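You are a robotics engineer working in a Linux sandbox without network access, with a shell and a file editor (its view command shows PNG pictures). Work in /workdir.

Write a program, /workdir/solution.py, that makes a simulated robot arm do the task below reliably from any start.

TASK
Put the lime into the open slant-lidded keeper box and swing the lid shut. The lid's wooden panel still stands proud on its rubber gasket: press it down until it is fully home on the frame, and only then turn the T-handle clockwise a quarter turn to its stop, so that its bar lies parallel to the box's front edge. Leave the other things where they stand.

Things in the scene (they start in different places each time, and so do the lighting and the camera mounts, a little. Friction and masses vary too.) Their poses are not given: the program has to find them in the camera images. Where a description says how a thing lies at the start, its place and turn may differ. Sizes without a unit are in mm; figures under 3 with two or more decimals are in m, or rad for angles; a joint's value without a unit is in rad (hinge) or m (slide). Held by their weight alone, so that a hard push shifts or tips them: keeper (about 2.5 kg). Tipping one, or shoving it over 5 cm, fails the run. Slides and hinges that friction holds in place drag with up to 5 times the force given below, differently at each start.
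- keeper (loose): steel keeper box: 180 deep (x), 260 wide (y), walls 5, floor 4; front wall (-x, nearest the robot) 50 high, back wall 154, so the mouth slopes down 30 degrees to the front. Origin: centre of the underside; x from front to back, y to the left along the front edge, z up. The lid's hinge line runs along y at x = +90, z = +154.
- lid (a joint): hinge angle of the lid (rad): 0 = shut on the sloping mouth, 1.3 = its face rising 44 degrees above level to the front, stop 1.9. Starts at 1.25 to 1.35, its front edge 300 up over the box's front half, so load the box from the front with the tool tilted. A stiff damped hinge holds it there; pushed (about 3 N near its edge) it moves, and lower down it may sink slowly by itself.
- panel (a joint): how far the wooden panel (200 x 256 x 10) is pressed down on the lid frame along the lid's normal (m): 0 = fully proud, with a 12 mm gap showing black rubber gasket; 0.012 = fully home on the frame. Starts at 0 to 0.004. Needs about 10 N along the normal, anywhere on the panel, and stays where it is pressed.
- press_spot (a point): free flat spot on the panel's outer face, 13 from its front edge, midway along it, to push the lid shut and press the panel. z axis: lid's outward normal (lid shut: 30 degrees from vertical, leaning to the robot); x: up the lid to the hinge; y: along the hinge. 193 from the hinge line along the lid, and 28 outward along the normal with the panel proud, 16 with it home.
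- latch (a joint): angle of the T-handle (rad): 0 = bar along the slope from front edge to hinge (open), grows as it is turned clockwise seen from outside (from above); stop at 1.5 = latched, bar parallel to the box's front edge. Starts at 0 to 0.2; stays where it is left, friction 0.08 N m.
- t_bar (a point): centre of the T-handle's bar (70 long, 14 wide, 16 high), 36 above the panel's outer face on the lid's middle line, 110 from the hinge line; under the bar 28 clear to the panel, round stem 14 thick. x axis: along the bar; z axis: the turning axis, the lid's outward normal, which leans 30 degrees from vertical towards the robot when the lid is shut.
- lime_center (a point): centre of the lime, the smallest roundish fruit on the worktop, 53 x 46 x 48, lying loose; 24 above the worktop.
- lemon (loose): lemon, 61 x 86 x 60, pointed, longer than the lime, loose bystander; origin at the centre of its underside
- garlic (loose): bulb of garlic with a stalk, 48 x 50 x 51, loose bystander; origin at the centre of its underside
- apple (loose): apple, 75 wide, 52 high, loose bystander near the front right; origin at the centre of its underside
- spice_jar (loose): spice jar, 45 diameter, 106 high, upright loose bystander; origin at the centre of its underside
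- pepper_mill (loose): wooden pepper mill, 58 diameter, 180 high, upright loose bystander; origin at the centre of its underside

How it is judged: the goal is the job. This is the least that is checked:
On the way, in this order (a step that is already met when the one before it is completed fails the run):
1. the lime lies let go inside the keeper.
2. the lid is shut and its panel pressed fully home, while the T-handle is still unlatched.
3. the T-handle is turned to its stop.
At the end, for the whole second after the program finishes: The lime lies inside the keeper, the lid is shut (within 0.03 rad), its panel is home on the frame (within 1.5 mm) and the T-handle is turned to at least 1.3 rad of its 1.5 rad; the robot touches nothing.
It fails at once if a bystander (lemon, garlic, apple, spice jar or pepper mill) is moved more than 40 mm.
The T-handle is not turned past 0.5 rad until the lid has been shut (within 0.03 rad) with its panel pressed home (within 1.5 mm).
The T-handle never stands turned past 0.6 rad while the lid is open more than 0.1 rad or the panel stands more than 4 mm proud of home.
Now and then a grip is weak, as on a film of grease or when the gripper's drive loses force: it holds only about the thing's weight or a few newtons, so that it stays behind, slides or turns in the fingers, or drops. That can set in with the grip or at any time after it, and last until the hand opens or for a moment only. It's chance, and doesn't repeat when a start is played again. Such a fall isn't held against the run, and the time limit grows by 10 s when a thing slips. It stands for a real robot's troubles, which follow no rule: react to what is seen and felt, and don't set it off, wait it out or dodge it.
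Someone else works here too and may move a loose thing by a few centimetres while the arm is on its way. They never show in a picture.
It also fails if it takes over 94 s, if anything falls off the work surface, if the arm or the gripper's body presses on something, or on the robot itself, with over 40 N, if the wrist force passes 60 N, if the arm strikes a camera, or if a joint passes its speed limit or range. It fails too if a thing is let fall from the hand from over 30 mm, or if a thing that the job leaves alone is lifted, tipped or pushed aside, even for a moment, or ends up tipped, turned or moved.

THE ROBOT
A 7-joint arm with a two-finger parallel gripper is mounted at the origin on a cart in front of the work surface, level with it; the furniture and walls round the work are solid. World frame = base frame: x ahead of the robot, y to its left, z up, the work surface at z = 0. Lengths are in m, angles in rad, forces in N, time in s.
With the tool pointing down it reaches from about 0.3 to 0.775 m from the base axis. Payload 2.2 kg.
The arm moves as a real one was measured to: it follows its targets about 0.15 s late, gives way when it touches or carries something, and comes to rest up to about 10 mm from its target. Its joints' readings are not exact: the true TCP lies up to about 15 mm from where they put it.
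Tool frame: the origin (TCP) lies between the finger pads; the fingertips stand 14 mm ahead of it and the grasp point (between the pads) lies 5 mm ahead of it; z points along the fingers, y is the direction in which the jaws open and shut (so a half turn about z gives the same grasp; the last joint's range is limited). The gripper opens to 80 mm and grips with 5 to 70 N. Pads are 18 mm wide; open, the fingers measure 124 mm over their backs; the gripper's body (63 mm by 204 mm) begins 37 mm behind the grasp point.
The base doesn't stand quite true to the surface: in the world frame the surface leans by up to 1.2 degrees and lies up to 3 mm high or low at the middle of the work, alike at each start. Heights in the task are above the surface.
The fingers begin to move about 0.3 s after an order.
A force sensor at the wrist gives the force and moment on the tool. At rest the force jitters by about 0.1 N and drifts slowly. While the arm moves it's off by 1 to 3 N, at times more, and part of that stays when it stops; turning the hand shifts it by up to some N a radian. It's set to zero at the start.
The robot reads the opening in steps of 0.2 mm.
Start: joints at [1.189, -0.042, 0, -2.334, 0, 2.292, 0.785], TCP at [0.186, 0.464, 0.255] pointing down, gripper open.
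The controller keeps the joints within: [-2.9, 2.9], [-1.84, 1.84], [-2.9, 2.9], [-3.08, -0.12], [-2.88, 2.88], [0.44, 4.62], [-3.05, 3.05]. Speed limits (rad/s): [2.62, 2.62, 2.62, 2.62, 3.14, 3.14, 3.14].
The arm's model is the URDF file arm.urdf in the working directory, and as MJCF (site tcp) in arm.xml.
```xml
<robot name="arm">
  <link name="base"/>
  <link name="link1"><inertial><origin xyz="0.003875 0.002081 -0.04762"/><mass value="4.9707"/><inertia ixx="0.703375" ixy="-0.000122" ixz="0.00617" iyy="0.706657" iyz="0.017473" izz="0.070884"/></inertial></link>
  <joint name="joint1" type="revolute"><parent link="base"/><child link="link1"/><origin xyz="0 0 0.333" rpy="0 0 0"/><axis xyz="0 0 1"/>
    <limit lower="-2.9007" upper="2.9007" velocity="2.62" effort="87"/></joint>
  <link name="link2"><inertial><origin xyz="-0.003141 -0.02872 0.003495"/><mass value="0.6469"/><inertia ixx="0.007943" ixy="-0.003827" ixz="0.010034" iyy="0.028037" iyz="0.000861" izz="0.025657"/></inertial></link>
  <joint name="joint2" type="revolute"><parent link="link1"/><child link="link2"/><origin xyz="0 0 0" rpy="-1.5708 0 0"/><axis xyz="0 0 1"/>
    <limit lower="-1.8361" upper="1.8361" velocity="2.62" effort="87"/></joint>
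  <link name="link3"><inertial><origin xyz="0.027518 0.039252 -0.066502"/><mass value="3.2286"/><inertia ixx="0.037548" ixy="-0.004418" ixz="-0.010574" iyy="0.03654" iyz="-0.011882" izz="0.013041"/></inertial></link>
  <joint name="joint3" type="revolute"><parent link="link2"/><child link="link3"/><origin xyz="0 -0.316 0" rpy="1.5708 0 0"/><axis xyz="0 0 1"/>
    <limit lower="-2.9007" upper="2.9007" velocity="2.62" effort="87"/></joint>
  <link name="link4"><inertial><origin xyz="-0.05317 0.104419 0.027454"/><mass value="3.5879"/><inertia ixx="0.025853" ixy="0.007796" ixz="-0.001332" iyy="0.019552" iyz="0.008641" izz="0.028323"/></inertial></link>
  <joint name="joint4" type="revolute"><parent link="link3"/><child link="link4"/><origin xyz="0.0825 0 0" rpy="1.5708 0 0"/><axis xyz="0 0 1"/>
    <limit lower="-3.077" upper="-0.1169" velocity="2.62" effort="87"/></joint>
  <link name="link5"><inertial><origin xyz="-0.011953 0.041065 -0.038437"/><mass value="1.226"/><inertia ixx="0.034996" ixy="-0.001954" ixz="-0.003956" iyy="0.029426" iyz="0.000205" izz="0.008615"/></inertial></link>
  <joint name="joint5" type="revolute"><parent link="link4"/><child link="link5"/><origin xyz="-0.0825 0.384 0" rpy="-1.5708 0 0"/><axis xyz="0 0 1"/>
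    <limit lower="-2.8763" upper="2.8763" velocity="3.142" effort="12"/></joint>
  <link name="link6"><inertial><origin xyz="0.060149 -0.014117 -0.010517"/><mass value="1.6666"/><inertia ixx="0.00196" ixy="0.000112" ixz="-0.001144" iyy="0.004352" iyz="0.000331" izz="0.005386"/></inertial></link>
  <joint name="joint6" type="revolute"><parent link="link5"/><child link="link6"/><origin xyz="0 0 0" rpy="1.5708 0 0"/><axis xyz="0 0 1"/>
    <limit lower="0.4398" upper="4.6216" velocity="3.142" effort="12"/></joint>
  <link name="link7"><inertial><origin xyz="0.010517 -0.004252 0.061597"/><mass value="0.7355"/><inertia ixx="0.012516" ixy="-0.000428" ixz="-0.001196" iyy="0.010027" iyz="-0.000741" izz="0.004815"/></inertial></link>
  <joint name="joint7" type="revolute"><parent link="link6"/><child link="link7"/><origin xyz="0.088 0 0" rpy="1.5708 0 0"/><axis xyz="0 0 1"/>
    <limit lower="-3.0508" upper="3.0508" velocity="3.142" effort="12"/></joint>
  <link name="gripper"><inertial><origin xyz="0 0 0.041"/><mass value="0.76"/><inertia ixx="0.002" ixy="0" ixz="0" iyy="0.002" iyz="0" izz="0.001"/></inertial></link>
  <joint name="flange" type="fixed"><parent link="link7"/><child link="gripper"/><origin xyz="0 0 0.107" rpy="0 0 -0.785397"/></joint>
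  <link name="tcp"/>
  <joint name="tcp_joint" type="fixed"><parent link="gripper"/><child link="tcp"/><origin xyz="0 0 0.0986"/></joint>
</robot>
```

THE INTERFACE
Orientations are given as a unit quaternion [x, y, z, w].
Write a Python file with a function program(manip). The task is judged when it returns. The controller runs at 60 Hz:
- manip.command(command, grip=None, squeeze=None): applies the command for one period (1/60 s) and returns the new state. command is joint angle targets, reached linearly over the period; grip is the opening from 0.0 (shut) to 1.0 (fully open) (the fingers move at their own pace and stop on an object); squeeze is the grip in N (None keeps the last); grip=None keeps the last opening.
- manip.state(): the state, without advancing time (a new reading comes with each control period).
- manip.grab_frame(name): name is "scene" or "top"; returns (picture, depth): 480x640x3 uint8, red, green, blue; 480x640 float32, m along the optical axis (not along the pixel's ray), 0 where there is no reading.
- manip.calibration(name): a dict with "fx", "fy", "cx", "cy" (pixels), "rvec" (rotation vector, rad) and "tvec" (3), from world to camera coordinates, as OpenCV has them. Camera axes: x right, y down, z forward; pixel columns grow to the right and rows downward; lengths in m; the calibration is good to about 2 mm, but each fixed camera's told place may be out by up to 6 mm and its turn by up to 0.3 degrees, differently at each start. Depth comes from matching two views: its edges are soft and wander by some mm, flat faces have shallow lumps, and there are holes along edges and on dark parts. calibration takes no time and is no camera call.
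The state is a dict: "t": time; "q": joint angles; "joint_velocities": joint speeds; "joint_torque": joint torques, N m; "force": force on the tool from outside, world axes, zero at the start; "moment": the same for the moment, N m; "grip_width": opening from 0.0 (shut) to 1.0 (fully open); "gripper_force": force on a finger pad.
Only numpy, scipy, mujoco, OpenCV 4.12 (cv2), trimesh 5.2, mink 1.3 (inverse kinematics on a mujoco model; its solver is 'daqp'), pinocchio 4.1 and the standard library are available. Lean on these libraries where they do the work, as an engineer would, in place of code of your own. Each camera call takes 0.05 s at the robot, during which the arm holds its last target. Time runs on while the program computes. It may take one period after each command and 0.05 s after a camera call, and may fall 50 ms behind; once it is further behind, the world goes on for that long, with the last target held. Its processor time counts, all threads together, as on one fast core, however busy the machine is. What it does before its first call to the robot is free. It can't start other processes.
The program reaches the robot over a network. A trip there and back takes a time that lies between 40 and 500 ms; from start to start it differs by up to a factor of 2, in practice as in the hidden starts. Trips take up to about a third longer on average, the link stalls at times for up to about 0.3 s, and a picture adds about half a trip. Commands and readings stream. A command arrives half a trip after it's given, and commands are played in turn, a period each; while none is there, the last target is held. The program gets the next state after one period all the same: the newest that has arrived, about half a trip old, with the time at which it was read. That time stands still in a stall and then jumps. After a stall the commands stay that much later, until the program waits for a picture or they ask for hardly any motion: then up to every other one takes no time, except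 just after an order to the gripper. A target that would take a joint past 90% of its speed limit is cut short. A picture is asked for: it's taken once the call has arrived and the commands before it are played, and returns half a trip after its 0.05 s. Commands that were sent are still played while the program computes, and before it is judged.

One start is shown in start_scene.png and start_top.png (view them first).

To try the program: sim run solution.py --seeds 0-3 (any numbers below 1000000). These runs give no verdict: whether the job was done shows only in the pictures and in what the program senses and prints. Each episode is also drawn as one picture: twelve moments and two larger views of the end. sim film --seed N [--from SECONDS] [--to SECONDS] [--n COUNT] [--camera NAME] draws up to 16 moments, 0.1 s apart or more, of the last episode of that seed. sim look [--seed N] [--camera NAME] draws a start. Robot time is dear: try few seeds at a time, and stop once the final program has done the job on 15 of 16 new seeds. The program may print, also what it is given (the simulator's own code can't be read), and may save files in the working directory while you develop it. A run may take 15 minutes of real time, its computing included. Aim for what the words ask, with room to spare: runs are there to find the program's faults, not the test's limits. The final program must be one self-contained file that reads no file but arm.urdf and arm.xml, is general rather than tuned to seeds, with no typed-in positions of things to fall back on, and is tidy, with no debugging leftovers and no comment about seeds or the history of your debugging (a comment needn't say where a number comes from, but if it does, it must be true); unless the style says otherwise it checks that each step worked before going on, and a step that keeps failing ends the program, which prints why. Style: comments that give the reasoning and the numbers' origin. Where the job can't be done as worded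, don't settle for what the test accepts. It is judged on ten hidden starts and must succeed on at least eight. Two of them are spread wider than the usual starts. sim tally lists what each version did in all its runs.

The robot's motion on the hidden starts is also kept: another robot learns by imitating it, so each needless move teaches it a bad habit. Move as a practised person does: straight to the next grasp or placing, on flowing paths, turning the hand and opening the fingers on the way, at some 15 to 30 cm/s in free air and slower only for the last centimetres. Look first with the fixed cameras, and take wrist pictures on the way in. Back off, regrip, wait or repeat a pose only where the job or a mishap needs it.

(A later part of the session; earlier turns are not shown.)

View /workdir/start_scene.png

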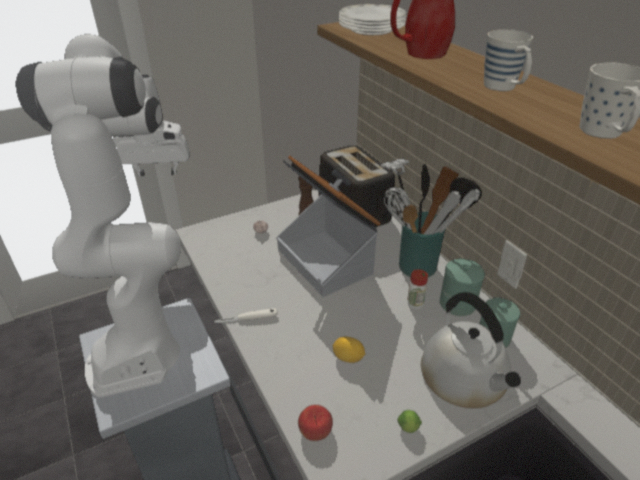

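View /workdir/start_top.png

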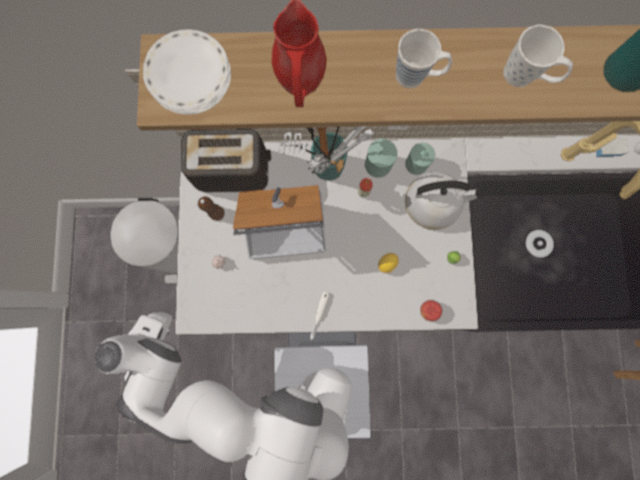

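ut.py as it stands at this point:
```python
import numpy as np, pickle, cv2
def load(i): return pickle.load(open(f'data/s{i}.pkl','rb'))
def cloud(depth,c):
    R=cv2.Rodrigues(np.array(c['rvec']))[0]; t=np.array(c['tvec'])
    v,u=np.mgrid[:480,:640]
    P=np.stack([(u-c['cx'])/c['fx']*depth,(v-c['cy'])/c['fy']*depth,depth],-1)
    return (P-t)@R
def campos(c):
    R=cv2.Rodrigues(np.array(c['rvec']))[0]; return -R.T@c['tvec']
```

```bash
cd /workdir; cat > solution.py <<'E'
"""Put the lime into the keeper, shut the lid, press its panel home, turn the T-handle.

Everything is planned in a work frame: the scene camera's view of the world, levelled so
that the worktop is z = 0. The cameras' told poses and the joint readings are each out by a
centimetre or so, which is too much for a 48 mm lime and 18 mm pads. So every look also
finds the hand in the scene camera's depth, and the arm is steered by where it is seen.

A tool pose is [x, y, z, heading, tilt, spin] of the TCP: the fingers lean from straight
down by `tilt` towards the direction `heading`, and the hand is then turned about the
fingers by `spin`, clockwise seen from the wrist. Units are m, rad, N and s.
"""
from collections import deque

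import cv2
import mink
import mujoco
import numpy as np
from scipy.interpolate import BPoly
from scipy.optimize import least_squares
from scipy.spatial.transform import Rotation

cv2.setNumThreads(1)  # the time of all threads counts, so more of them gain nothing

DT = 1 / 60
UP = np.array([0.0, 0.0, 1.0])

# Sizes from the task description.
JOINT_SPEEDS = np.array([2.62] * 4 + [3.14] * 3)
JAW_OPEN, PAD_HALF = 0.080, 0.009
TIP_AHEAD, GRASP_AHEAD = 0.014, 0.005
LIME_RADIUS = 0.024
BOX_X, BOX_Y, WALL, FLOOR, FRONT_HEIGHT = 0.090, 0.130, 0.005, 0.004, 0.050
HINGE = np.array([0.090, 0.0, 0.154])
SLOPE = np.radians(30)
PANEL_MIDDLE, PANEL_LENGTH, PANEL_WIDTH = 0.106, 0.200, 0.256  # its front edge is 193 + 13 out
FACE_PROUD, FACE_HOME = 0.028, 0.016
BAR_RADIUS, BAR_ABOVE, BAR_WIDTH = 0.110, 0.036, 0.014
LATCH_STOP = 1.5

FREE_SPEED, NEAR_SPEED, ACCELERATION = 0.28, 0.06, 0.8
TURN_LEVER = 0.17  # a radian of turning counts as this much path: 1.6 rad/s at FREE_SPEED
MARGIN = 0.030     # the room wanted between the hand and whatever it passes
TRIES = 4


class Failure(Exception):
    """A step that cannot be made to work; the message says why."""


# ------------------------------------------------------------------------------ geometry

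def tool_axes(pose):
    """The tool's x, y and z axes as columns."""
    return Rotation.from_euler("ZYZ", [pose[3], -pose[4], -pose[5]]).as_matrix() * [1, -1, -1]


def moved(pose, shift):
    return np.r_[pose[:3] + shift, pose[3:]]


def backed(pose, distance):
    """The pose drawn back along the fingers."""
    return moved(pose, -distance * tool_axes(pose)[:, 2])


def curve(*poses):
    """Closely spaced poses on the Bezier curve with these control poses."""
    return BPoly(np.array(poses)[:, None], [0, 1])(np.linspace(0, 1, 121))


def timed(path, speed=FREE_SPEED, careful=0.0):
    """One pose per period along a path, from rest to rest, slow for the last `careful` m."""
    step = np.linalg.norm(np.diff(path, axis=0) * ([1] * 3 + [TURN_LEVER] * 3), axis=1) + 1e-9
    along = np.r_[0, np.cumsum(step)]
    left = along[-1] - along
    v = np.sqrt(np.minimum.reduce([
        np.full_like(along, speed ** 2), 2 * ACCELERATION * along, 2 * ACCELERATION * left,
        NEAR_SPEED ** 2 + 2 * ACCELERATION * np.maximum(left - careful, 0)]))
    times = np.r_[0, np.cumsum(2 * step / (v[1:] + v[:-1]))]
    ticks = np.arange(DT, times[-1] + DT, DT)
    return np.column_stack([np.interp(ticks, times, column) for column in path.T])


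def rounded_solid(face_distances, radius):
    """Signed distance to the solid inside some faces, with its edges rounded."""
    d = np.array(face_distances) + radius
    return np.linalg.norm(np.maximum(d, 0), axis=0) + np.minimum(d.max(0), 0) - radius


def hand_distance(points):
    """Signed distance from tool-frame points to the gripper's body, the wrist and its lobe.

    The sizes were fitted to depth pictures of the hand, turned all the way round.
    """
    x, y, z = np.abs(points[:, 0]), points[:, 1], points[:, 2]
    body = rounded_solid([x - 0.0224, y - 0.1183 - 0.237 * z, -0.103 - y,
                          z + 0.032, -0.105 - z], 0.008)
    wrist = rounded_solid([np.hypot(x, y) - 0.0494, z + 0.110, -0.2804 - z], 0.020)
    lobe = rounded_solid([x - 0.047 + 0.164 * y, y - 0.0917, -y, z + 0.110,
                          0.93 * (0.284 * y - 0.154 - z)], 0.004)
    return np.minimum.reduce([body, wrist, lobe])


def segment_distance(points, a, b):
    share = np.clip((points - a) @ (b - a) / max((b - a) @ (b - a), 1e-9), 0, 1)
    return np.linalg.norm(points - a - share[:, None] * (b - a), axis=1)


def clearance(pose, obstacles):
    """The room left at a pose: to the nearest obstacle point or to the ends of the arm's reach."""
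    # Joint 6 lies 206 mm up the tool and 88 mm towards the base (arm.urdf). The elbow's
    # range holds it between about 0.21 and 0.72 m from the shoulder.
    unspun = tool_axes(np.r_[pose[:5], 0])
    joint6 = pose[:3] + unspun @ [-0.088, 0, -0.206]
    span = np.linalg.norm(joint6 - 0.333 * UP)
    room = min(span - 0.21, 0.72 - span)
    near = obstacles[(np.abs(obstacles - (pose[:3] + joint6) / 2) < 0.24).all(1)]
    local = (near - pose[:3]) @ tool_axes(pose)
    x, y, z = np.abs(local[:, 0]), np.abs(local[:, 1]), local[:, 2]
    fingers = rounded_solid([x - 0.011, y - 0.062, z - TIP_AHEAD, -0.035 - z], 0.004)
    lime = np.linalg.norm(local - GRASP_AHEAD * UP, axis=1) - LIME_RADIUS
    forearm = segment_distance(near, joint6, joint6 - 0.08 * unspun[:, 1]) - 0.06
    return np.min([hand_distance(local), fingers, lime + 0.01, forearm], initial=room)


class Keeper:
    """The box's place on the worktop and its lid's angle.

    Lid coordinates are (distance from the hinge along the lid, y, height along its normal).
    """

    def __init__(self, x, y, yaw, lid):
        self.origin, self.yaw, self.lid = np.array([x, y, 0.0]), yaw, lid
        self.axes = Rotation.from_rotvec(yaw * UP).as_matrix()

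    def point(self, local):
        return self.origin + self.axes @ local

    def local(self, points):
        return (points - self.origin) @ self.axes

    @staticmethod
    def lid_axes(angle):
        c, s = np.cos(angle - SLOPE), np.sin(angle - SLOPE)
        return np.array([[-c, 0, s], [0, 1, 0], [s, 0, c]])

    def lid_point(self, angle, radius, height):
        return self.point(HINGE + self.lid_axes(angle) @ [radius, 0, height])

    def lid_local(self, points, angle):
        return (self.local(points) - HINGE) @ self.lid_axes(angle)

    def holds(self, point):
        return bool((np.abs(self.local(point)[:2]) < [BOX_X, BOX_Y]).all())


# ---------------------------------------------------------------------------- perception

def grown(mask, pixels):
    return cv2.dilate(mask.astype(np.uint8), np.ones((2 * pixels + 1,) * 2, np.uint8)) > 0


def blobs(mask, least):
    """The connected parts of a mask that have at least so many pixels, largest first."""
    _, labels, stats, _ = cv2.connectedComponentsWithStats(mask.astype(np.uint8))
    areas = stats[:, cv2.CC_STAT_AREA]
    return (labels == k for k in np.argsort(-areas) if k and areas[k] >= least)


def fit_plane(points):
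    """A point on the plane that most of the points lie on, and its upward normal."""
    for _ in range(5):
        design = np.c_[points[:, :2], np.ones(len(points))]
        slope = np.linalg.lstsq(design, points[:, 2], rcond=None)[0]
        off = points[:, 2] - design @ slope
        points = points[np.abs(off) <= 2.5 * off.std()]
    normal = np.r_[-slope[:2], 1]
    return points.mean(0, dtype=float), normal / np.linalg.norm(normal)


class Camera:
    """A fixed camera: its place and axes in the work frame, and its pixels' rays."""

    def __init__(self, calibration):
        self.axes = Rotation.from_rotvec(np.ravel(calibration["rvec"])).as_matrix().T
        self.place = -self.axes @ np.ravel(calibration["tvec"])
        v, u = np.mgrid[:480, :640]
        self.rays = np.dstack([(u - calibration["cx"]) / calibration["fx"],
                               (v - calibration["cy"]) / calibration["fy"],
                               np.ones(u.shape)]).astype(np.float32)

    def level(self, depth):
        """Correct the pose so that the worktop comes out as z = 0; returns the turn and shift."""
        points = (self.rays * depth[..., None])[::2, ::2].reshape(-1, 3) @ self.axes.T + self.place
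        # Ahead of the cart, within the arm's reach and about level with its base.
        ahead = (points[:, 0] > 0.25) & (np.hypot(points[:, 0], points[:, 1]) < 0.775)
        middle, normal = fit_plane(points[ahead & (np.abs(points[:, 2]) < 0.03)])
        turn = Rotation.from_rotvec(np.cross(normal, UP)).as_matrix()
        shift = middle * [1, 1, 0] - turn @ middle
        self.axes, self.place = turn @ self.axes, turn @ self.place + shift
        return turn, shift


class View:
    """One picture with its depth, as points in the work frame."""

    def __init__(self, camera, picture, depth):
        self.eye, self.depth = camera.place.copy(), depth
        self.rays = cv2.transform(camera.rays, camera.axes)
        self.points = self.rays * depth[..., None] + self.eye.astype(np.float32)
        self.hsv = cv2.cvtColor(picture, cv2.COLOR_RGB2HSV)
        # Depth is smeared across outlines. `solid` drops the points that float in between;
        # `firm` also drops their neighbours, and is what shapes are fitted to.
        smooth = cv2.medianBlur(depth, 3)
        jump = cv2.morphologyEx(smooth, cv2.MORPH_GRADIENT, np.ones((3, 3), np.uint8))
        self.solid = (depth > 0) & (jump < 0.05)
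        self.firm = (depth > 0) & ~grown((jump > 0.025) | (smooth == 0), 1)

    def wood(self):
        """The panel's colour: hue about 14 and saturation 125 to 160 on OpenCV's scales."""
        return cv2.inRange(self.hsv, (6, 80, 30), (21, 255, 255)) > 0

    def lime_outline(self):
        """Unit rays that graze the lime, less those where something hides it; None if unseen."""
        # The lime's hue is about 40; the lemon's is below this band and the green pots' above.
        green = cv2.inRange(self.hsv, (32, 75, 25), (56, 255, 255)) > 0
        for blob in blobs(green, 20):
            seen = blob & (self.depth > 0)
            points = self.points[seen]
            if len(points) < 10 or not -0.01 < np.median(points[:, 2]) < 0.06:
                continue
            if np.median(np.linalg.norm(points - np.median(points, 0), axis=1)) > 0.03:
                continue
            nearer = (self.depth > 0) & (self.depth < np.median(self.depth[seen]) - 0.04)
            contour = cv2.findContours(blob.astype(np.uint8), cv2.RETR_EXTERNAL,
                                       cv2.CHAIN_APPROX_NONE)[0][0][:, 0]
            u, v = contour[~grown(nearer, 3)[contour[:, 1], contour[:, 0]]].T
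            if len(u) >= 12:
                return self.rays[v, u] / np.linalg.norm(self.rays[v, u], axis=1)[:, None]
        return None


def find_lime(views):
    """Centre of the lying lime, as the ball that the outline rays graze; None if unseen."""
    seen = [(view.eye, rays) for view in views if (rays := view.lime_outline()) is not None]
    if not seen:
        return None

    def misses(v):
        centre = np.r_[v[:2], LIME_RADIUS]
        grazing = [np.linalg.norm(np.cross(centre - eye, rays), axis=1) - v[2]
                   for eye, rays in seen]
        # The radius is loosely held, so that a half-hidden outline still fixes the centre.
        return np.r_[np.concatenate(grazing), 2 * (v[2] - LIME_RADIUS)]

    eye, ray = seen[0][0], seen[0][1].mean(0)
    guess = eye + ray * (LIME_RADIUS - eye[2]) / ray[2]
    fit = least_squares(misses, np.r_[guess[:2], LIME_RADIUS], loss="soft_l1", f_scale=0.002)
    return np.r_[fit.x[:2], LIME_RADIUS]


def find_keeper(top):
    """The open keeper, from the plane and the outline of its wooden panel seen from above."""
    height = top.points[..., 2]
    for blob in blobs(top.wood() & ((height < 0.40) | (top.depth == 0)), 800):
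        middle, normal = fit_plane(top.points[blob & top.firm])
        contour = cv2.findContours(blob.astype(np.uint8), cv2.RETR_EXTERNAL,
                                   cv2.CHAIN_APPROX_NONE)[0]
        filled = cv2.drawContours(np.zeros(blob.shape, np.uint8), contour, 0, 1, cv2.FILLED)
        # Opening the mask cuts off slim wooden things that touch the panel in the picture.
        core = cv2.morphologyEx(filled, cv2.MORPH_OPEN, np.ones((17, 17), np.uint8))
        rays = top.rays[blob & grown(core, 4)]
        if len(rays) < 800:
            continue
        face = top.eye + rays * ((middle - top.eye) @ normal / (rays @ normal))[:, None]
        corners = cv2.boxPoints(cv2.minAreaRect(face[:, :2].astype(np.float32)))
        long_side = max(np.diff(corners[:3], axis=0), key=np.linalg.norm)
        if abs(np.linalg.norm(long_side) - PANEL_WIDTH) > 0.04:
            continue
        yaw, lid = -np.arctan(long_side[0] / long_side[1]), SLOPE + np.arccos(normal[2])
        offset = Keeper(0, 0, yaw, lid).lid_point(lid, PANEL_MIDDLE, FACE_PROUD)
        return Keeper(*(corners.mean(0) - offset[:2]), yaw, lid)
    raise Failure("the keeper's wooden panel is not in view")


def fit_keeper(scene, keeper):
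    """The keeper moved onto the four wall faces that the scene camera sees."""
    points = scene.points[scene.firm & (np.abs(scene.points[..., 2] - 0.08) < 0.065)]
    points = points[np.linalg.norm(points - keeper.origin, axis=1) < 0.28]
    side = np.sign(keeper.local(scene.eye)[1])
    axis = np.array([0, 0, 1, 1])
    level = np.array([-BOX_X, BOX_X - WALL, side * BOX_Y, -side * (BOX_Y - WALL)])
    v = known = np.r_[keeper.origin[:2], keeper.yaw]
    # The widest gate catches a box that somebody has moved by a few centimetres.
    for gate in (0.050, 0.025, 0.012, 0.007):
        local = Keeper(*v, 0).local(points)
        off = np.abs(local[:, axis] - level)
        inside = np.abs(local[:, 1 - axis]) < np.array([BOX_Y, BOX_Y, BOX_X, BOX_X]) - 0.015
        below_rim = local[:, 2] < FRONT_HEIGHT + (local[:, 0] + BOX_X) * np.tan(SLOPE) - 0.012
        index, face = np.nonzero((off < gate) & inside & below_rim[:, None])
        if len(index) < 100:
            return keeper

        def misses(w):
            across = Keeper(*w, 0).local(points[index])[np.arange(len(index)), axis[face]]
            return np.r_[across - level[face], (w - known) * [0.3, 0.3, 0.03]]

        v = least_squares(misses, v, loss="soft_l1", f_scale=gate / 4, ftol=1e-4).x
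    return Keeper(*v, keeper.lid)


def panel_points(views, keeper):
    """Wood-coloured points within the lid's sweep, away from the panel's edges."""
    points = np.vstack([view.points[view.wood() & view.firm] for view in views])
    r, y, n = keeper.lid_local(points, 0).T
    swept = np.abs(np.hypot(r, n) - PANEL_MIDDLE) < PANEL_LENGTH / 2 - 0.01
    return points[swept & (np.abs(y) < PANEL_WIDTH / 2 - 0.01) & (np.abs(np.arctan2(n, r) - 1) < 1.1)]


def lid_angle(views, keeper):
    """The lid's angle from its panel's points; the known one if too few of them show."""
    r, _, n = keeper.lid_local(panel_points(views, keeper), 0).T
    outer = np.hypot(r, n) > PANEL_MIDDLE
    if outer.sum() < 50:
        return keeper.lid
    r, n = r[outer], n[outer]
    return np.median(np.arctan2(n, r) - np.arcsin(FACE_PROUD / np.hypot(r, n)))


def panel_gap(scene, keeper):
    """How far the panel's face is seen above where it lies with the lid shut and pressed home."""
    heights = keeper.lid_local(panel_points([scene], keeper), 0)[:, 2]
    if len(heights) < 100:
        raise Failure("the lid's panel is not in view")
    return np.median(heights) - FACE_HOME


def latch_angle(scene, keeper):
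    """The T-handle's angle on the shut lid, from the run of its bar's points; None if unseen."""
    low = scene.points[..., 2] < HINGE[2] + 0.04
    local = keeper.lid_local(scene.points[(scene.depth > 0) & low & ~scene.wood()], 0)
    local -= [BAR_RADIUS, 0, FACE_HOME + BAR_ABOVE]
    bar = local[(np.hypot(local[:, 0], local[:, 1]) < 0.045) & (np.abs(local[:, 2]) < 0.015), :2]
    if len(bar) < 30:
        return None
    spread = np.cov(bar.T)
    angle = np.arctan2(2 * spread[0, 1], spread[0, 0] - spread[1, 1]) / 2
    return (angle + np.pi / 4) % np.pi - np.pi / 4  # a bar looks the same after half a turn


def hand_offset(scene, tcp, axes):
    """How far from `tcp` the hand is seen; zero if too little of it shows."""
    points = scene.points[scene.firm & (scene.points[..., 2] > tcp[2] + 0.02)]
    local = (points - tcp) @ axes
    local = local[(np.abs(local - [0, 0, -0.17]) < [0.07, 0.13, 0.135]).all(1)]
    local = local[::1 + len(local) // 2000]
    shift = np.zeros(3)
    for gate in (0.020, 0.007):
        near = local[np.abs(hand_distance(local - shift)) < gate]
        if len(near) < 150:
            return np.zeros(3)
        shift = least_squares(lambda s: np.r_[hand_distance(near - s), 0.5 * s], shift,
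                              loss="cauchy", f_scale=gate / 3, x_scale=0.01, ftol=1e-4).x
    return axes @ shift


def find_obstacles(views, skeleton, lime):
    """What stands on the worktop, as points on a 1 cm grid, without the arm and the lime."""
    cell = 0.01
    parts = []
    for view in views:
        x, y, z = np.moveaxis(view.points, 2, 0)
        within = (x > 0.15) & (x < 0.80) & (np.abs(y) < 0.75) & (z > 0.015) & (z < 0.65)
        parts.append(view.points[view.solid & within])
    cells = np.round(np.vstack(parts) / cell).astype(int)
    _, first, count = np.unique(cells @ [1 << 20, 1 << 10, 1], return_index=True, return_counts=True)
    points = cells[first[count >= 3]] * cell  # lone points are noise
    free = np.linalg.norm(points - lime, axis=1) > LIME_RADIUS + 0.018
    joints, tcp, axes = skeleton
    for a, b in zip(joints[:-1], joints[1:]):
        free &= segment_distance(points, a, b) > 0.15
    free &= hand_distance((points - tcp) @ axes) > 0.03
    free &= segment_distance(points, tcp - 0.05 * axes[:, 1], tcp + 0.05 * axes[:, 1]) > 0.045
    return points[free]


# -------------------------------------------------------------------------------- motion

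class Arm:
    """Streams tool poses, given in the work frame, to the robot."""

    def __init__(self, manip):
        model = mujoco.MjModel.from_xml_path("arm.xml")
        self.target, self.reading = mink.Configuration(model), mink.Configuration(model)
        self.reach = mink.FrameTask("tcp", "site", position_cost=1.0, orientation_cost=0.3)
        # With the tool tilted, joints 5 and 7 nearly line up and could spin against each
        # other. Drawing joint 5, and more weakly joint 3, to zero prevents that.
        self.posture = mink.PostureTask(model, np.array([0, 0, 0.003, 0, 0.006, 0, 0]))
        self.posture.set_target(np.zeros(7))
        self.limits = [mink.ConfigurationLimit(model, min_distance_from_limits=0.05)]
        self.manip, self.state = manip, manip.state()
        self.target.update(self.state["q"])
        self.turn, self.shift = np.eye(3), np.zeros(3)  # from the base frame to the work frame
        self.trim = np.zeros(3)                         # makes up for the joints' friction
        self.recent = deque(maxlen=27)
        self.pose, self.opening, self.squeeze = None, JAW_OPEN, 20.0

    def set_frame(self, turn, shift):
        """Take up the work frame, and the pose that the arm stands in."""
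        self.turn, self.shift = turn, shift
        tcp, axes = self.tool()
        self.pose = np.r_[tcp, np.arctan2(axes[1, 0], axes[0, 0]), 0, 0]

    def correct(self, offset):
        """Note that the hand really is `offset` from where it was thought; nothing moves."""
        self.shift, self.pose = self.shift + offset, moved(self.pose, offset)
        self.recent.clear()

    def tool(self):
        """The TCP and the tool's axes, from the joint readings."""
        self.reading.update(self.state["q"])
        site = self.reading.data.site("tcp")
        return self.turn @ site.xpos + self.shift, self.turn @ site.xmat.reshape(3, 3)

    def skeleton(self):
        """The places of joints 1 to 6, the TCP and the tool's axes."""
        tcp, axes = self.tool()
        return self.reading.data.xanchor[:6] @ self.turn.T + self.shift, tcp, axes

    @property
    def width(self):
        return self.state["grip_width"] * JAW_OPEN

    @property
    def force(self):
        return self.turn @ self.state["force"]

    def step(self, pose, free=True):
        """Command a pose for one period. In `free` air the arm's standing error is trimmed out."""
        self.pose = pose
        self.recent.append(pose[:3])
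        if not free:
            self.recent.clear()
        elif len(self.recent) > 13:
            # The reading lags by 0.2 to 0.45 s (arm and network), so it is compared with the
            # nearest target of that age. A gain of 2 /s is stable with such a lag.
            errors = np.array(self.recent)[:-12] - self.tool()[0]
            error = errors[np.argmin(np.linalg.norm(errors, axis=1))]
            self.trim = np.clip(self.trim + 2.0 * DT * np.clip(error, -0.006, 0.006), -0.012, 0.012)
        self.reach.set_target(mink.SE3.from_rotation_and_translation(
            mink.SO3.from_matrix(self.turn.T @ tool_axes(pose)),
            self.turn.T @ (pose[:3] + self.trim - self.shift)))
        speeds = mink.solve_ik(self.target, [self.reach, self.posture], DT, "daqp",
                               damping=2e-4, limits=self.limits)
        # A step that would need over 65% of a joint's speed limit is spread over more periods.
        periods = int(np.max(np.abs(speeds) / JOINT_SPEEDS) / 0.65) + 1
        for _ in range(periods):
            self.target.integrate_inplace(speeds, DT / periods)
            self.state = self.manip.command(self.target.q, self.opening / JAW_OPEN, self.squeeze)

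    def follow(self, poses, stop=None, pace=None, free=True):
        """Play timed poses, at the share `pace()` of their speed.

        Brakes and returns False once `stop()` is true.
        """
        poses = np.vstack([self.pose, poses])
        at, rate, last, stopping = 0.0, 1.0, len(poses) - 1, False
        while at < last and not (stopping and rate <= 0):
            stopping = stopping or bool(stop and stop())
            wanted = 0.0 if stopping else pace() if pace else 1.0
            rate += np.clip(wanted - rate, -0.125, 0.03)
            at = min(at + rate, last)
            k = min(int(at), last - 1)
            self.step(poses[k] + (at - k) * (poses[k + 1] - poses[k]), free)
        return not stopping

    def bumped(self, limit):
        """A test for the force having changed by more than `limit` from what it is now."""
        rest = self.force
        return lambda: np.linalg.norm(self.force - rest) > limit

    def grip(self, opening, squeeze):
        """Move the fingers and wait until they have arrived or have stopped on something."""
        self.opening, self.squeeze = opening, squeeze
        start, widths = self.width, deque(maxlen=6)
        for _ in range(150):
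            read_at = self.state["t"]
            self.step(self.pose, free=False)
            if self.state["t"] > read_at:  # a stalled link repeats its last reading
                widths.append(self.width)
            at_rest = len(widths) == widths.maxlen and np.ptp(widths) < 0.0005
            if abs(self.width - opening) < 0.003 or at_rest and abs(self.width - start) > 0.003:
                return


def route(start, goal, leave, arrive, obstacles):
    """The most direct smooth path that keeps clear of the obstacles.

    It sets off along `leave` and comes in from the side `arrive`, and is bowed upwards or
    towards the robot's own side of the worktop only as far as it needs to be.
    """
    wanted = min(MARGIN, clearance(start, obstacles) - 0.003, clearance(goal, obstacles) - 0.003)
    bows = [np.array([-back, 0, up]) for up in (0, 0.05, 0.11, 0.2, 0.32)
            for back in (0, 0.06, 0.13, 0.22, -0.07)]
    best, most = None, -np.inf
    for bow in sorted(bows, key=np.linalg.norm):
        first, last = moved(start, leave), moved(goal, arrive)
        path = curve(start, first, moved((2 * first + last) / 3, bow),
                     np.r_[(first + 2 * last)[:3] / 3 + bow, goal[3:]], last, goal)
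        room = np.inf
        for pose in path[6:-1:6]:
            room = min(room, clearance(pose, obstacles))
            if room <= most:
                break
        if room >= wanted:
            return path
        if room > most:
            best, most = path, room
    if most < min(wanted, 0):
        raise Failure("there is no clear way for the hand")
    return best


# ------------------------------------------------------------------------------- the job

class Job:
    HOVER = 0.09  # above the grasp: the fingertips clear the lime by 57 mm and it stays in view

    def __init__(self, manip):
        """Survey the worktop while the arm still stands clear of it."""
        self.manip, self.arm = manip, Arm(manip)
        self.cameras = {name: Camera(manip.calibration(name)) for name in ("top", "scene")}
        frames = {name: manip.grab_frame(name) for name in self.cameras}
        self.cameras["top"].level(frames["top"][1])
        self.arm.set_frame(*self.cameras["scene"].level(frames["scene"][1]))
        top, scene = (View(self.cameras[name], *frames[name]) for name in ("top", "scene"))
        self.arm.correct(hand_offset(scene, *self.arm.tool()))
        self.parked = self.arm.pose

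        # Both cameras see the keeper, which tells how far the top one is out.
        from_above = find_keeper(top)
        self.keeper = fit_keeper(scene, from_above)
        self.cameras["top"].place += self.keeper.origin - from_above.origin
        views = [View(self.cameras["top"], *frames["top"]), scene]
        self.lime = find_lime(views)
        if self.lime is None:
            raise Failure("the lime is not in view")
        self.obstacles = find_obstacles(views, self.arm.skeleton(), self.lime)

    def look(self, names=("top", "scene")):
        """Take pictures and bring the hand's and the keeper's places up to date.

        The scene picture comes last, when the arm has had most time to settle.
        """
        views = [View(self.cameras[name], *self.manip.grab_frame(name)) for name in names]
        self.arm.state = self.manip.state()
        self.arm.correct(hand_offset(views[-1], *self.arm.tool()))
        self.keeper = fit_keeper(views[-1], self.keeper)
        return views

    # The lime.

    def grasp_pose(self):
        """The grasp with room round it that needs least turning and leaves the lime in view."""
        heading = np.arctan2(self.lime[1], self.lime[0])
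        near = self.obstacles[np.linalg.norm((self.obstacles - self.lime)[:, :2], axis=1) < 0.22]
        sight = np.linspace(self.lime, self.cameras["scene"].place, 50)[2:16]
        now = self.arm.pose

        def turning(choice):
            tilt, spin = choice
            return abs(spin) + abs(spin - now[5]) + 1.5 * (abs(tilt) + abs(tilt - now[4]))

        best, least = None, np.inf
        choices = [(tilt, spin) for tilt in (0, 0.25, 0.5, -0.3) for spin in np.linspace(-1.6, 1.6, 17)]
        for choice in sorted(choices, key=turning):
            if turning(choice) >= least:
                break
            # The pads close 2 mm below the lime's middle, so that it is cradled, not squeezed down.
            pose = backed(np.r_[self.lime, heading, choice], GRASP_AHEAD - 0.002)
            hover = backed(pose, self.HOVER)
            room = min(clearance(p, near) for p in np.linspace(pose, hover, 3))
            hidden = hand_distance((sight - hover[:3]) @ tool_axes(hover)).min() < 0.01
            # Each centimetre of room that is lacking weighs as much as 3 rad of turning.
            cost = turning(choice) + 300 * max(MARGIN - room, 0) + 2.0 * hidden
            if cost < least and room > -0.003:
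                best, least = pose, cost
        if best is None:
            raise Failure("there is no room to grasp the lime where it lies")
        return best

    def pick_lime(self):
        """Go to the lime and close on it; says whether it is in the fingers."""
        arm = self.arm
        arm.opening = JAW_OPEN
        hover = backed(self.grasp_pose(), self.HOVER)
        if np.linalg.norm(hover[:3] - arm.pose[:3]) > 0.02:
            rise = max(hover[2] - arm.pose[2], 0) * UP
            arm.follow(timed(route(arm.pose, hover, rise, 0.03 * UP, self.obstacles)))

        # The lime, or a neighbour of it, may have been moved meanwhile.
        views = self.look()
        lime = find_lime(views)
        if lime is not None:
            gone, self.lime = np.linalg.norm(lime - self.lime), lime
            if gone > 0.08:
                return False
            fresh = find_obstacles(views, arm.skeleton(), lime)
            fresh = fresh[np.linalg.norm(fresh - lime, axis=1) < 0.15]
            kept = self.obstacles[np.linalg.norm(self.obstacles - lime, axis=1) > LIME_RADIUS + 0.01]
            self.obstacles = np.vstack([kept, fresh[fresh[:, 2] < 0.07]])
        grasp = self.grasp_pose()
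        down = curve(arm.pose, backed(grasp, 0.08), backed(grasp, 0.06), grasp)
        if not arm.follow(timed(down, careful=0.025), stop=arm.bumped(8)):
            print("a finger met something on the way down to the lime")
            return False
        arm.grip(0.0, 25)
        return self.holding_lime()

    def holding_lime(self):
        return 0.036 < self.arm.width < 0.060  # the lime is 46 to 53 mm across

    def loading_pose(self, x, z):
        """The grasp point at (x, 0, z) in the keeper, with the jaws across its width.

        Tilted 35 degrees, the hand passes midway between the front wall and the lid's edge.
        """
        return backed(np.r_[self.keeper.point([x, 0, z]), self.keeper.yaw, np.radians(35), 0],
                      GRASP_AHEAD)

    def place_lime(self):
        """Carry the lime in and let go of it on the box's floor; False if it slips on the way."""
        arm = self.arm

        def lost():
            return not self.holding_lime()

        mouth = self.loading_pose(-BOX_X - 0.005, FRONT_HEIGHT + 0.075)
        lift = -0.14 * tool_axes(arm.pose)[:, 2]
        carry = route(arm.pose, mouth, lift, self.keeper.axes @ [-0.02, 0, 0.01], self.obstacles)
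        if not arm.follow(timed(carry), stop=lost):
            return False
        # The hand has only 23 mm each side between the walls, so look before going in.
        self.look(["scene"])
        place = self.loading_pose(0, FLOOR + LIME_RADIUS + 0.001)
        landed = arm.bumped(6)
        arm.follow(timed(curve(arm.pose, backed(place, 0.07), place), careful=0.025),
                   stop=lambda: lost() or landed())
        if not lost() and arm.tool()[0][2] > place[2] + 0.02:
            raise Failure("the hand was stopped on its way into the keeper")
        arm.grip(0.070, 25)
        return True

    def seek_lime(self):
        """After a miss or a slip: find where the lime has come to rest."""
        arm = self.arm
        arm.opening = JAW_OPEN
        rise = LIME_RADIUS + self.HOVER - arm.pose[2]
        if rise > 0.01:
            arm.grip(JAW_OPEN, 25)
            arm.follow(timed(curve(arm.pose, backed(arm.pose, rise))))
        before = None
        for _ in range(12):
            lime = find_lime(self.look())
            if lime is None:
                # The arm may be hiding it: draw aside a little, towards where it started.
                if np.linalg.norm(arm.pose[:3] - self.parked[:3]) < 0.03:
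                    raise Failure("the lime is nowhere in view")
                away = route(arm.pose, self.parked, [-0.06, 0, 0.06], 0 * UP, self.obstacles)
                arm.follow(timed(away[np.linalg.norm(away[:, :3] - arm.pose[:3], axis=1) < 0.2]))
            else:
                self.lime = lime
                if self.keeper.holds(lime) or before is not None and np.linalg.norm(lime - before) < 0.004:
                    return
            before = lime

    def load_lime(self):
        """Get the lime into the keeper; ends with the hand poised over the lid."""
        for _ in range(TRIES + 1):
            if self.keeper.holds(self.lime) or self.pick_lime() and self.place_lime():
                self.rise_over_lid()
                views = self.look()
                self.keeper.lid = lid_angle(views, self.keeper)
                lime = find_lime(views)
                # The box's near wall hides part of its floor; a lime outside would show.
                if lime is None or self.keeper.holds(lime):
                    return
            print("the lime is not in the keeper: looking for it")
            self.seek_lime()
        raise Failure("the lime could not be brought into the keeper")

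    # The lid.

    def pushing_pose(self, angle, height=FACE_PROUD):
        """The shut fingertips on the panel near its front edge, with the lid at `angle`.

        High up, a push along the lid's normal would tend to tip the box forwards. So the
        tips slide towards the hinge at first, and their friction turns the push downwards.
        They slide out again lower down, and end 18 mm from the edge, square to the panel.
        """
        share = np.clip(angle / 1.3, 0, 1)
        radius = 0.188 - 0.008 * share - 0.012 * np.sin(np.pi * share)
        tilt = SLOPE - 0.35 * share
        corner = PAD_HALF * abs(np.sin(angle - SLOPE + tilt))  # a slanting tip touches with its edge
        tip = self.keeper.lid_point(angle, radius, height + corner)
        return backed(np.r_[tip, self.keeper.yaw, tilt, 0], TIP_AHEAD)

    def rise_over_lid(self):
        """One sweep out of the box and round the lid's front edge, shutting the fingers."""
        arm, keeper = self.arm, self.keeper
        over = moved(self.pushing_pose(keeper.lid), 0.025 * UP)
        front = moved(over, keeper.axes @ [-0.12, 0, 0.03])
        if keeper.holds(arm.pose[:3]):
            out = backed(arm.pose, 0.17)
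            path = curve(arm.pose, out, (out + front) / 2, front,
                         moved(over, keeper.axes @ [-0.04, 0, 0.04]), over)
        else:
            path = route(arm.pose, over, 0.1 * UP, front[:3] - over[:3], self.obstacles)
        for pose in timed(path):
            if pose[2] > 0.11:  # well clear of the lime
                arm.opening = 0.0
            arm.step(pose)

    def shut_lid(self):
        """Swing the lid down and press the panel home; returns the view that confirms it."""
        arm = self.arm
        rest = arm.force

        def load():
            return np.linalg.norm(arm.force - rest)

        angles = np.linspace(max(self.keeper.lid - 0.15, 0), 0, 80)
        swing = np.array([self.pushing_pose(angle) for angle in angles])
        path = np.vstack([curve(arm.pose, self.pushing_pose(self.keeper.lid), swing[0]), swing[1:]])
        # The hinge is damped, so slow down when it pushes back. Its drag is 15 N at most.
        if not arm.follow(timed(path, speed=0.15), stop=lambda: load() > 35, free=False,
                          pace=lambda: np.interp(load(), [8, 16], [1, 0.35])):
            raise Failure("the lid is blocked")

        for least in (20, 40, 52):
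            self.press_panel(rest, least)
            scene, = self.look(["scene"])
            # An unpressed panel stands at least 8 mm proud; the camera is good to about 2.
            if panel_gap(scene, self.keeper) < 0.0035:
                return scene
            print("the panel is not home yet: pressing harder")
        raise Failure("the panel does not go home")

    def press_panel(self, rest, least):
        """Press with at least `least` N, until the panel is down and no longer gives."""
        arm = self.arm
        most = 53  # the panel may drag with 50 N, and the wrist must stay under 60
        normal = -tool_axes(arm.pose)[:, 2]
        gave_at, gave_with = np.inf, 0.0
        for _ in range(round(6 / DT)):
            push = (arm.force - rest) @ normal
            gap = self.keeper.lid_local(arm.tool()[0], 0)[2] - TIP_AHEAD - FACE_HOME
            if gap < gave_at - 0.0007:
                gave_at, gave_with = gap, push
            total = np.linalg.norm(arm.force - rest)
            if total > most - 1 or gap < 0.004 and push > max(least, gave_with + 8):
                return
            # The arm gives about 1 mm per N, and the force is felt 0.3 s late: ease off
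            # towards the limit so as not to overshoot it.
            speed = min(0.03, 0.001 * (most + 2 - total))
            arm.step(moved(arm.pose, -speed * DT * normal), free=False)

    # The T-handle.

    def bar_pose(self, angle):
        """The grasp of the bar at a latch angle, 3 mm deep so that the pads cover its sides."""
        centre = self.keeper.lid_point(0, BAR_RADIUS, FACE_HOME + BAR_ABOVE - 0.003)
        return backed(np.r_[centre, self.keeper.yaw, SLOPE, angle], GRASP_AHEAD)

    def turn_to_stop(self):
        """Turn the gripped bar clockwise until its stop is felt."""
        arm = self.arm
        axis = tool_axes(arm.pose)[:, 2]
        rest, drag, rate = self.free_force, [], 0.0
        # The wrist winds up under load, so its target may run a little past the stop.
        while arm.pose[5] < LATCH_STOP + 0.2:
            spin = arm.pose[5]
            torque = -(arm.turn @ arm.state["moment"]) @ axis
            if spin < LATCH_STOP - 0.1 or not drag:
                drag.append(torque)
            elif torque > np.median(drag[-30:]) + 0.3:
                break
            rate = min(rate + 5 * DT, np.interp(spin, [LATCH_STOP - 0.3, LATCH_STOP], [1.3, 0.2]))
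            # Yield to forces beyond the sensor's own error, or an off-centre grasp would drag the box.
            force = arm.force - rest
            give = 0.0012 * DT * force * max(1 - 3 / max(np.linalg.norm(force), 1e-6), 0)
            arm.step(arm.pose + np.r_[give, 0, 0, rate * DT], free=False)

    def latch(self, scene):
        """Turn the T-handle to its stop, let go, and check the result."""
        arm = self.arm
        angle = latch_angle(scene, self.keeper)
        angle = 0.1 if angle is None else np.clip(angle, 0, 0.2)  # it starts within 0 to 0.2
        for _ in range(TRIES):
            grasp = self.bar_pose(angle)
            # Over the bar's end and down onto it, opening once the tips are off the panel.
            above = backed(grasp, 0.055)
            rise = max((arm.pose - above)[:3] @ tool_axes(grasp)[:, 2], 0)
            high = backed(arm.pose, rise)
            for pose in timed(curve(arm.pose, high, high, above, above, grasp), careful=0.02):
                height = self.keeper.lid_local(pose[:3], 0)[2] - TIP_AHEAD - FACE_HOME
                if height > 0:
                    arm.opening = 0.05
                arm.step(pose, free=height > 0)
            self.free_force = arm.force
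            arm.grip(0.0, 50)
            if abs(arm.width - BAR_WIDTH) < 0.007:
                self.turn_to_stop()
            arm.grip(0.04, 50)
            arm.follow(timed(curve(arm.pose, backed(arm.pose, 0.07))), free=False)

            scene = self.look()[-1]
            if panel_gap(scene, self.keeper) > 0.005:
                raise Failure("the lid has come up again")
            angle = latch_angle(scene, self.keeper)
            if angle is None:
                raise Failure("the T-handle is not in view")
            if angle > LATCH_STOP - 0.1:
                return
            print(f"the T-handle stands at {angle:.2f} rad: turning it again")
        raise Failure("the T-handle does not reach its stop")


def program(manip):
    try:
        job = Job(manip)
        job.load_lime()
        job.latch(job.shut_lid())
        print("done: the lime is in the keeper, the panel is home and the T-handle is latched")
    except Failure as failure:
        print("stopped:", failure)
E
cat > off.py <<'E'
from ut import *
import solution as S, time, glob
np.set_printoptions(precision=4,suppress=True,linewidth=170)
class M:
    def __init__(s,d): s.d=d; s.s=dict(d['s']); s.Q=[]
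    def state(s): return s.s
    def calibration(s,n): return s.d[n+'_cal']
    def grab_frame(s,n): return s.d[n]
    def command(s,q,g=None,sq=None):
        s.s=dict(s.s,q=np.array(q),t=s.s['t']+1/60,grip_width=max(g,.6)); s.Q.append(np.array(q)); return s.s
def alld():
    L=[load(i) for i in range(8)]
    for f in sorted(glob.glob('data/h_*')):
        D=pickle.load(open(f,'rb')); L.append(dict(top=D['looks'][0]['top'],scene=D['looks'][0]['scene'],top_cal=D['cal']['top'],scene_cal=D['cal']['scene'],s=L[0]['s']))
    return L
if __name__=='__main__':
  ims=[]
  for d in alld():
    m=M(d);t=time.process_time();j=S.Job(m);t=time.process_time()-t
    V=[S.View(j.cameras[n],*d[n]) for n in('top','scene')]
    a,b=S.find_lime(V[:1]),S.find_lime(V[1:]);k=S.find_keeper(V[0])
    print('keeper',j.keeper.origin[:2],'yaw %.3f %.3f lid %.3f %.3f'%(j.keeper.yaw,k.yaw,k.lid,S.lid_angle(V,j.keeper)),'lime',j.lime[:2],'top-scene',(a-b)[:2]*1000,len(j.obstacles),'t %.2f'%t)
    j.look=lambda *a:V
    t=time.process_time();g=j.grasp_pose();t=time.process_time()-t
    P=[];st=j.arm.step
    def step(p,free=True): P.append(p); st(p,False)
    j.arm.step=step
    j.pick_lime();n1=len(P);j.place_lime();n2=len(P);j.rise_over_lid()
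    c=[S.clearance(p,j.obstacles) for p in P];Q=np.array(m.Q)
    print('    grasp',g[3:],'t %.3f'%t,'clear',np.array([min(c[:n1]),min(c[n1:n2-70]),min(c[n2-70:n2]),min(c[n2+30:-30])]),n1,n2,len(P),'v',(abs(np.diff(Q,axis=0)).max(0)*60).round(1))
    im=np.zeros((350,600,3),'u1');o=j.obstacles[np.argsort(j.obstacles[:,2])]
    px=lambda p:(int((.6-p[1])*500),int((.82-p[0])*500))
    for p in o[o[:,2]<.5]: cv2.circle(im,px(p),2,cv2.applyColorMap(np.uint8([[min(255,30+p[2]*600)]]),cv2.COLORMAP_TURBO)[0,0].tolist(),-1)
    for p in P: cv2.circle(im,px(p),1,(255,255,255),-1)
    y=S.tool_axes(g)[:,1]*.1;cv2.line(im,px(g[:3]-y),px(g[:3]+y),(0,255,0),2);ims.append(im)
  cv2.imwrite('a.png',np.vstack([np.hstack(ims[i:i+3]) for i in range(0,12,3)]))
E
OMP_NUM_THREADS=1 OPENBLAS_NUM_THREADS=1 python off.py
```

View /workdir/a.png

```text
keeper [0.571  0.0418] yaw -0.200 -0.187 lid 1.317 1.338 lime [ 0.4578 -0.3993] top-scene [7.2648 0.701 ] 5868 t 0.21
    grasp [-0.7173  0.25    0.    ] t 0.006 clear [0.0355 0.0441 0.0123 0.0365] 293 498 612 v [1.7 0.9 1.7 1.2 1.  1.6 0.8]
keeper [0.5693 0.1274] yaw 0.191 0.166 lid 1.311 1.297 lime [ 0.4366 -0.1508] top-scene [4.7874 3.5401] 6255 t 0.13
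    grasp [-0.3326  0.     -0.2   ] t 0.002 clear [0.0478 0.048  0.0158 0.0401] 243 415 529 v [1.6 1.1 1.7 1.3 1.8 1.5 1.4]
keeper [0.551  0.0545] yaw -0.164 -0.159 lid 1.335 1.348 lime [ 0.4304 -0.3096] top-scene [7.7527 2.0573] 5825 t 0.10
    grasp [-0.6236  0.      0.4   ] t 0.008 clear [0.0304 0.0344 0.0135 0.038 ] 278 472 587 v [1.4 1.3 1.7 1.2 2.  1.5 1.9]
keeper [0.5414 0.0381] yaw 0.026 0.036 lid 1.341 1.371 lime [0.5121 0.3979] top-scene [8.3627 6.4067] 6058 t 0.13
    grasp [0.6605 0.25   0.    ] t 0.006 clear [0.0288 0.0289 0.0174 0.0427] 166 354 469 v [1.7 1.2 1.6 1.2 1.8 1.5 1.6]
keeper [0.5763 0.0689] yaw -0.173 -0.171 lid 1.319 1.321 lime [ 0.4541 -0.1774] top-scene [-1.6298 -2.7203] 6593 t 0.18
    grasp [-0.3724  0.     -0.2   ] t 0.007 clear [0.0293 0.0295 0.0141 0.0394] 250 420 534 v [1.2 1.  1.7 1.2 2.  1.4 1.9]
keeper [0.5791 0.1079] yaw -0.084 -0.092 lid 1.292 1.283 lime [ 0.4225 -0.4201] top-scene [-3.3368  0.2352] 6439 t 0.17
    grasp [-0.7825  0.25    0.    ] t 0.007 clear [0.0348 0.0349 0.0112 0.0404] 300 522 636 v [1.7 0.9 1.7 1.2 1.2 1.6 1. ]
keeper [0.5676 0.0557] yaw -0.054 -0.034 lid 1.337 1.336 lime [ 0.5383 -0.2957] top-scene [2.3991 0.4958] 6107 t 0.18
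    grasp [-0.5023  0.5     0.    ] t 0.030 clear [0.0365 0.0368 0.0169 0.0394] 275 458 573 v [1.7 1.  1.7 1.2 2.  1.7 1.7]
keeper [0.5695 0.1208] yaw -0.114 -0.104 lid 1.319 1.319 lime [0.366  0.4511] top-scene [-0.0194 -4.0921] 5858 t 0.10
    grasp [0.8893 0.     0.    ] t 0.001 clear [0.0971 0.0713 0.014  0.0396] 137 327 441 v [1.7 0.9 1.7 1.2 1.8 1.6 1.5]
keeper [0.5827 0.0518] yaw 0.105 0.107 lid 1.322 1.326 lime [ 0.3922 -0.1873] top-scene [2.2566 0.2376] 6085 t 0.10
    grasp [-0.4456  0.     -0.2   ] t 0.002 clear [0.03   0.0505 0.0175 0.0396] 249 418 533 v [1.4 1.1 1.3 1.3 2.  1.5 1.4]
keeper [0.5888 0.0377] yaw -0.139 -0.136 lid 1.260 1.279 lime [ 0.5204 -0.2874] top-scene [4.731  2.6297] 5772 t 0.11
    grasp [-0.5045  0.     -0.2   ] t 0.003 clear [0.0341 0.04   0.0125 0.0439] 277 464 577 v [1.7 1.  1.7 1.2 1.8 1.6 1.6]
keeper [0.5608 0.1271] yaw 0.120 0.114 lid 1.293 1.284 lime [ 0.3379 -0.3994] top-scene [-1.2485  2.6898] 6255 t 0.14
    grasp [-0.8686  0.      0.2   ] t 0.004 clear [0.0339 0.0355 0.0128 0.0397] 294 520 634 v [1.7 1.1 1.7 1.2 1.4 1.7 1. ]
keeper [0.5383 0.0697] yaw -0.193 -0.180 lid 1.288 1.295 lime [0.3236 0.282 ] top-scene [1.2867 2.8304] 6556 t 0.12
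    grasp [0.7169 0.     0.    ] t 0.001 clear [0.0633 0.0607 0.0096 0.0431] 148 319 433 v [1.6 1.1 1.5 1.2 2.  1.4 2. ]
```

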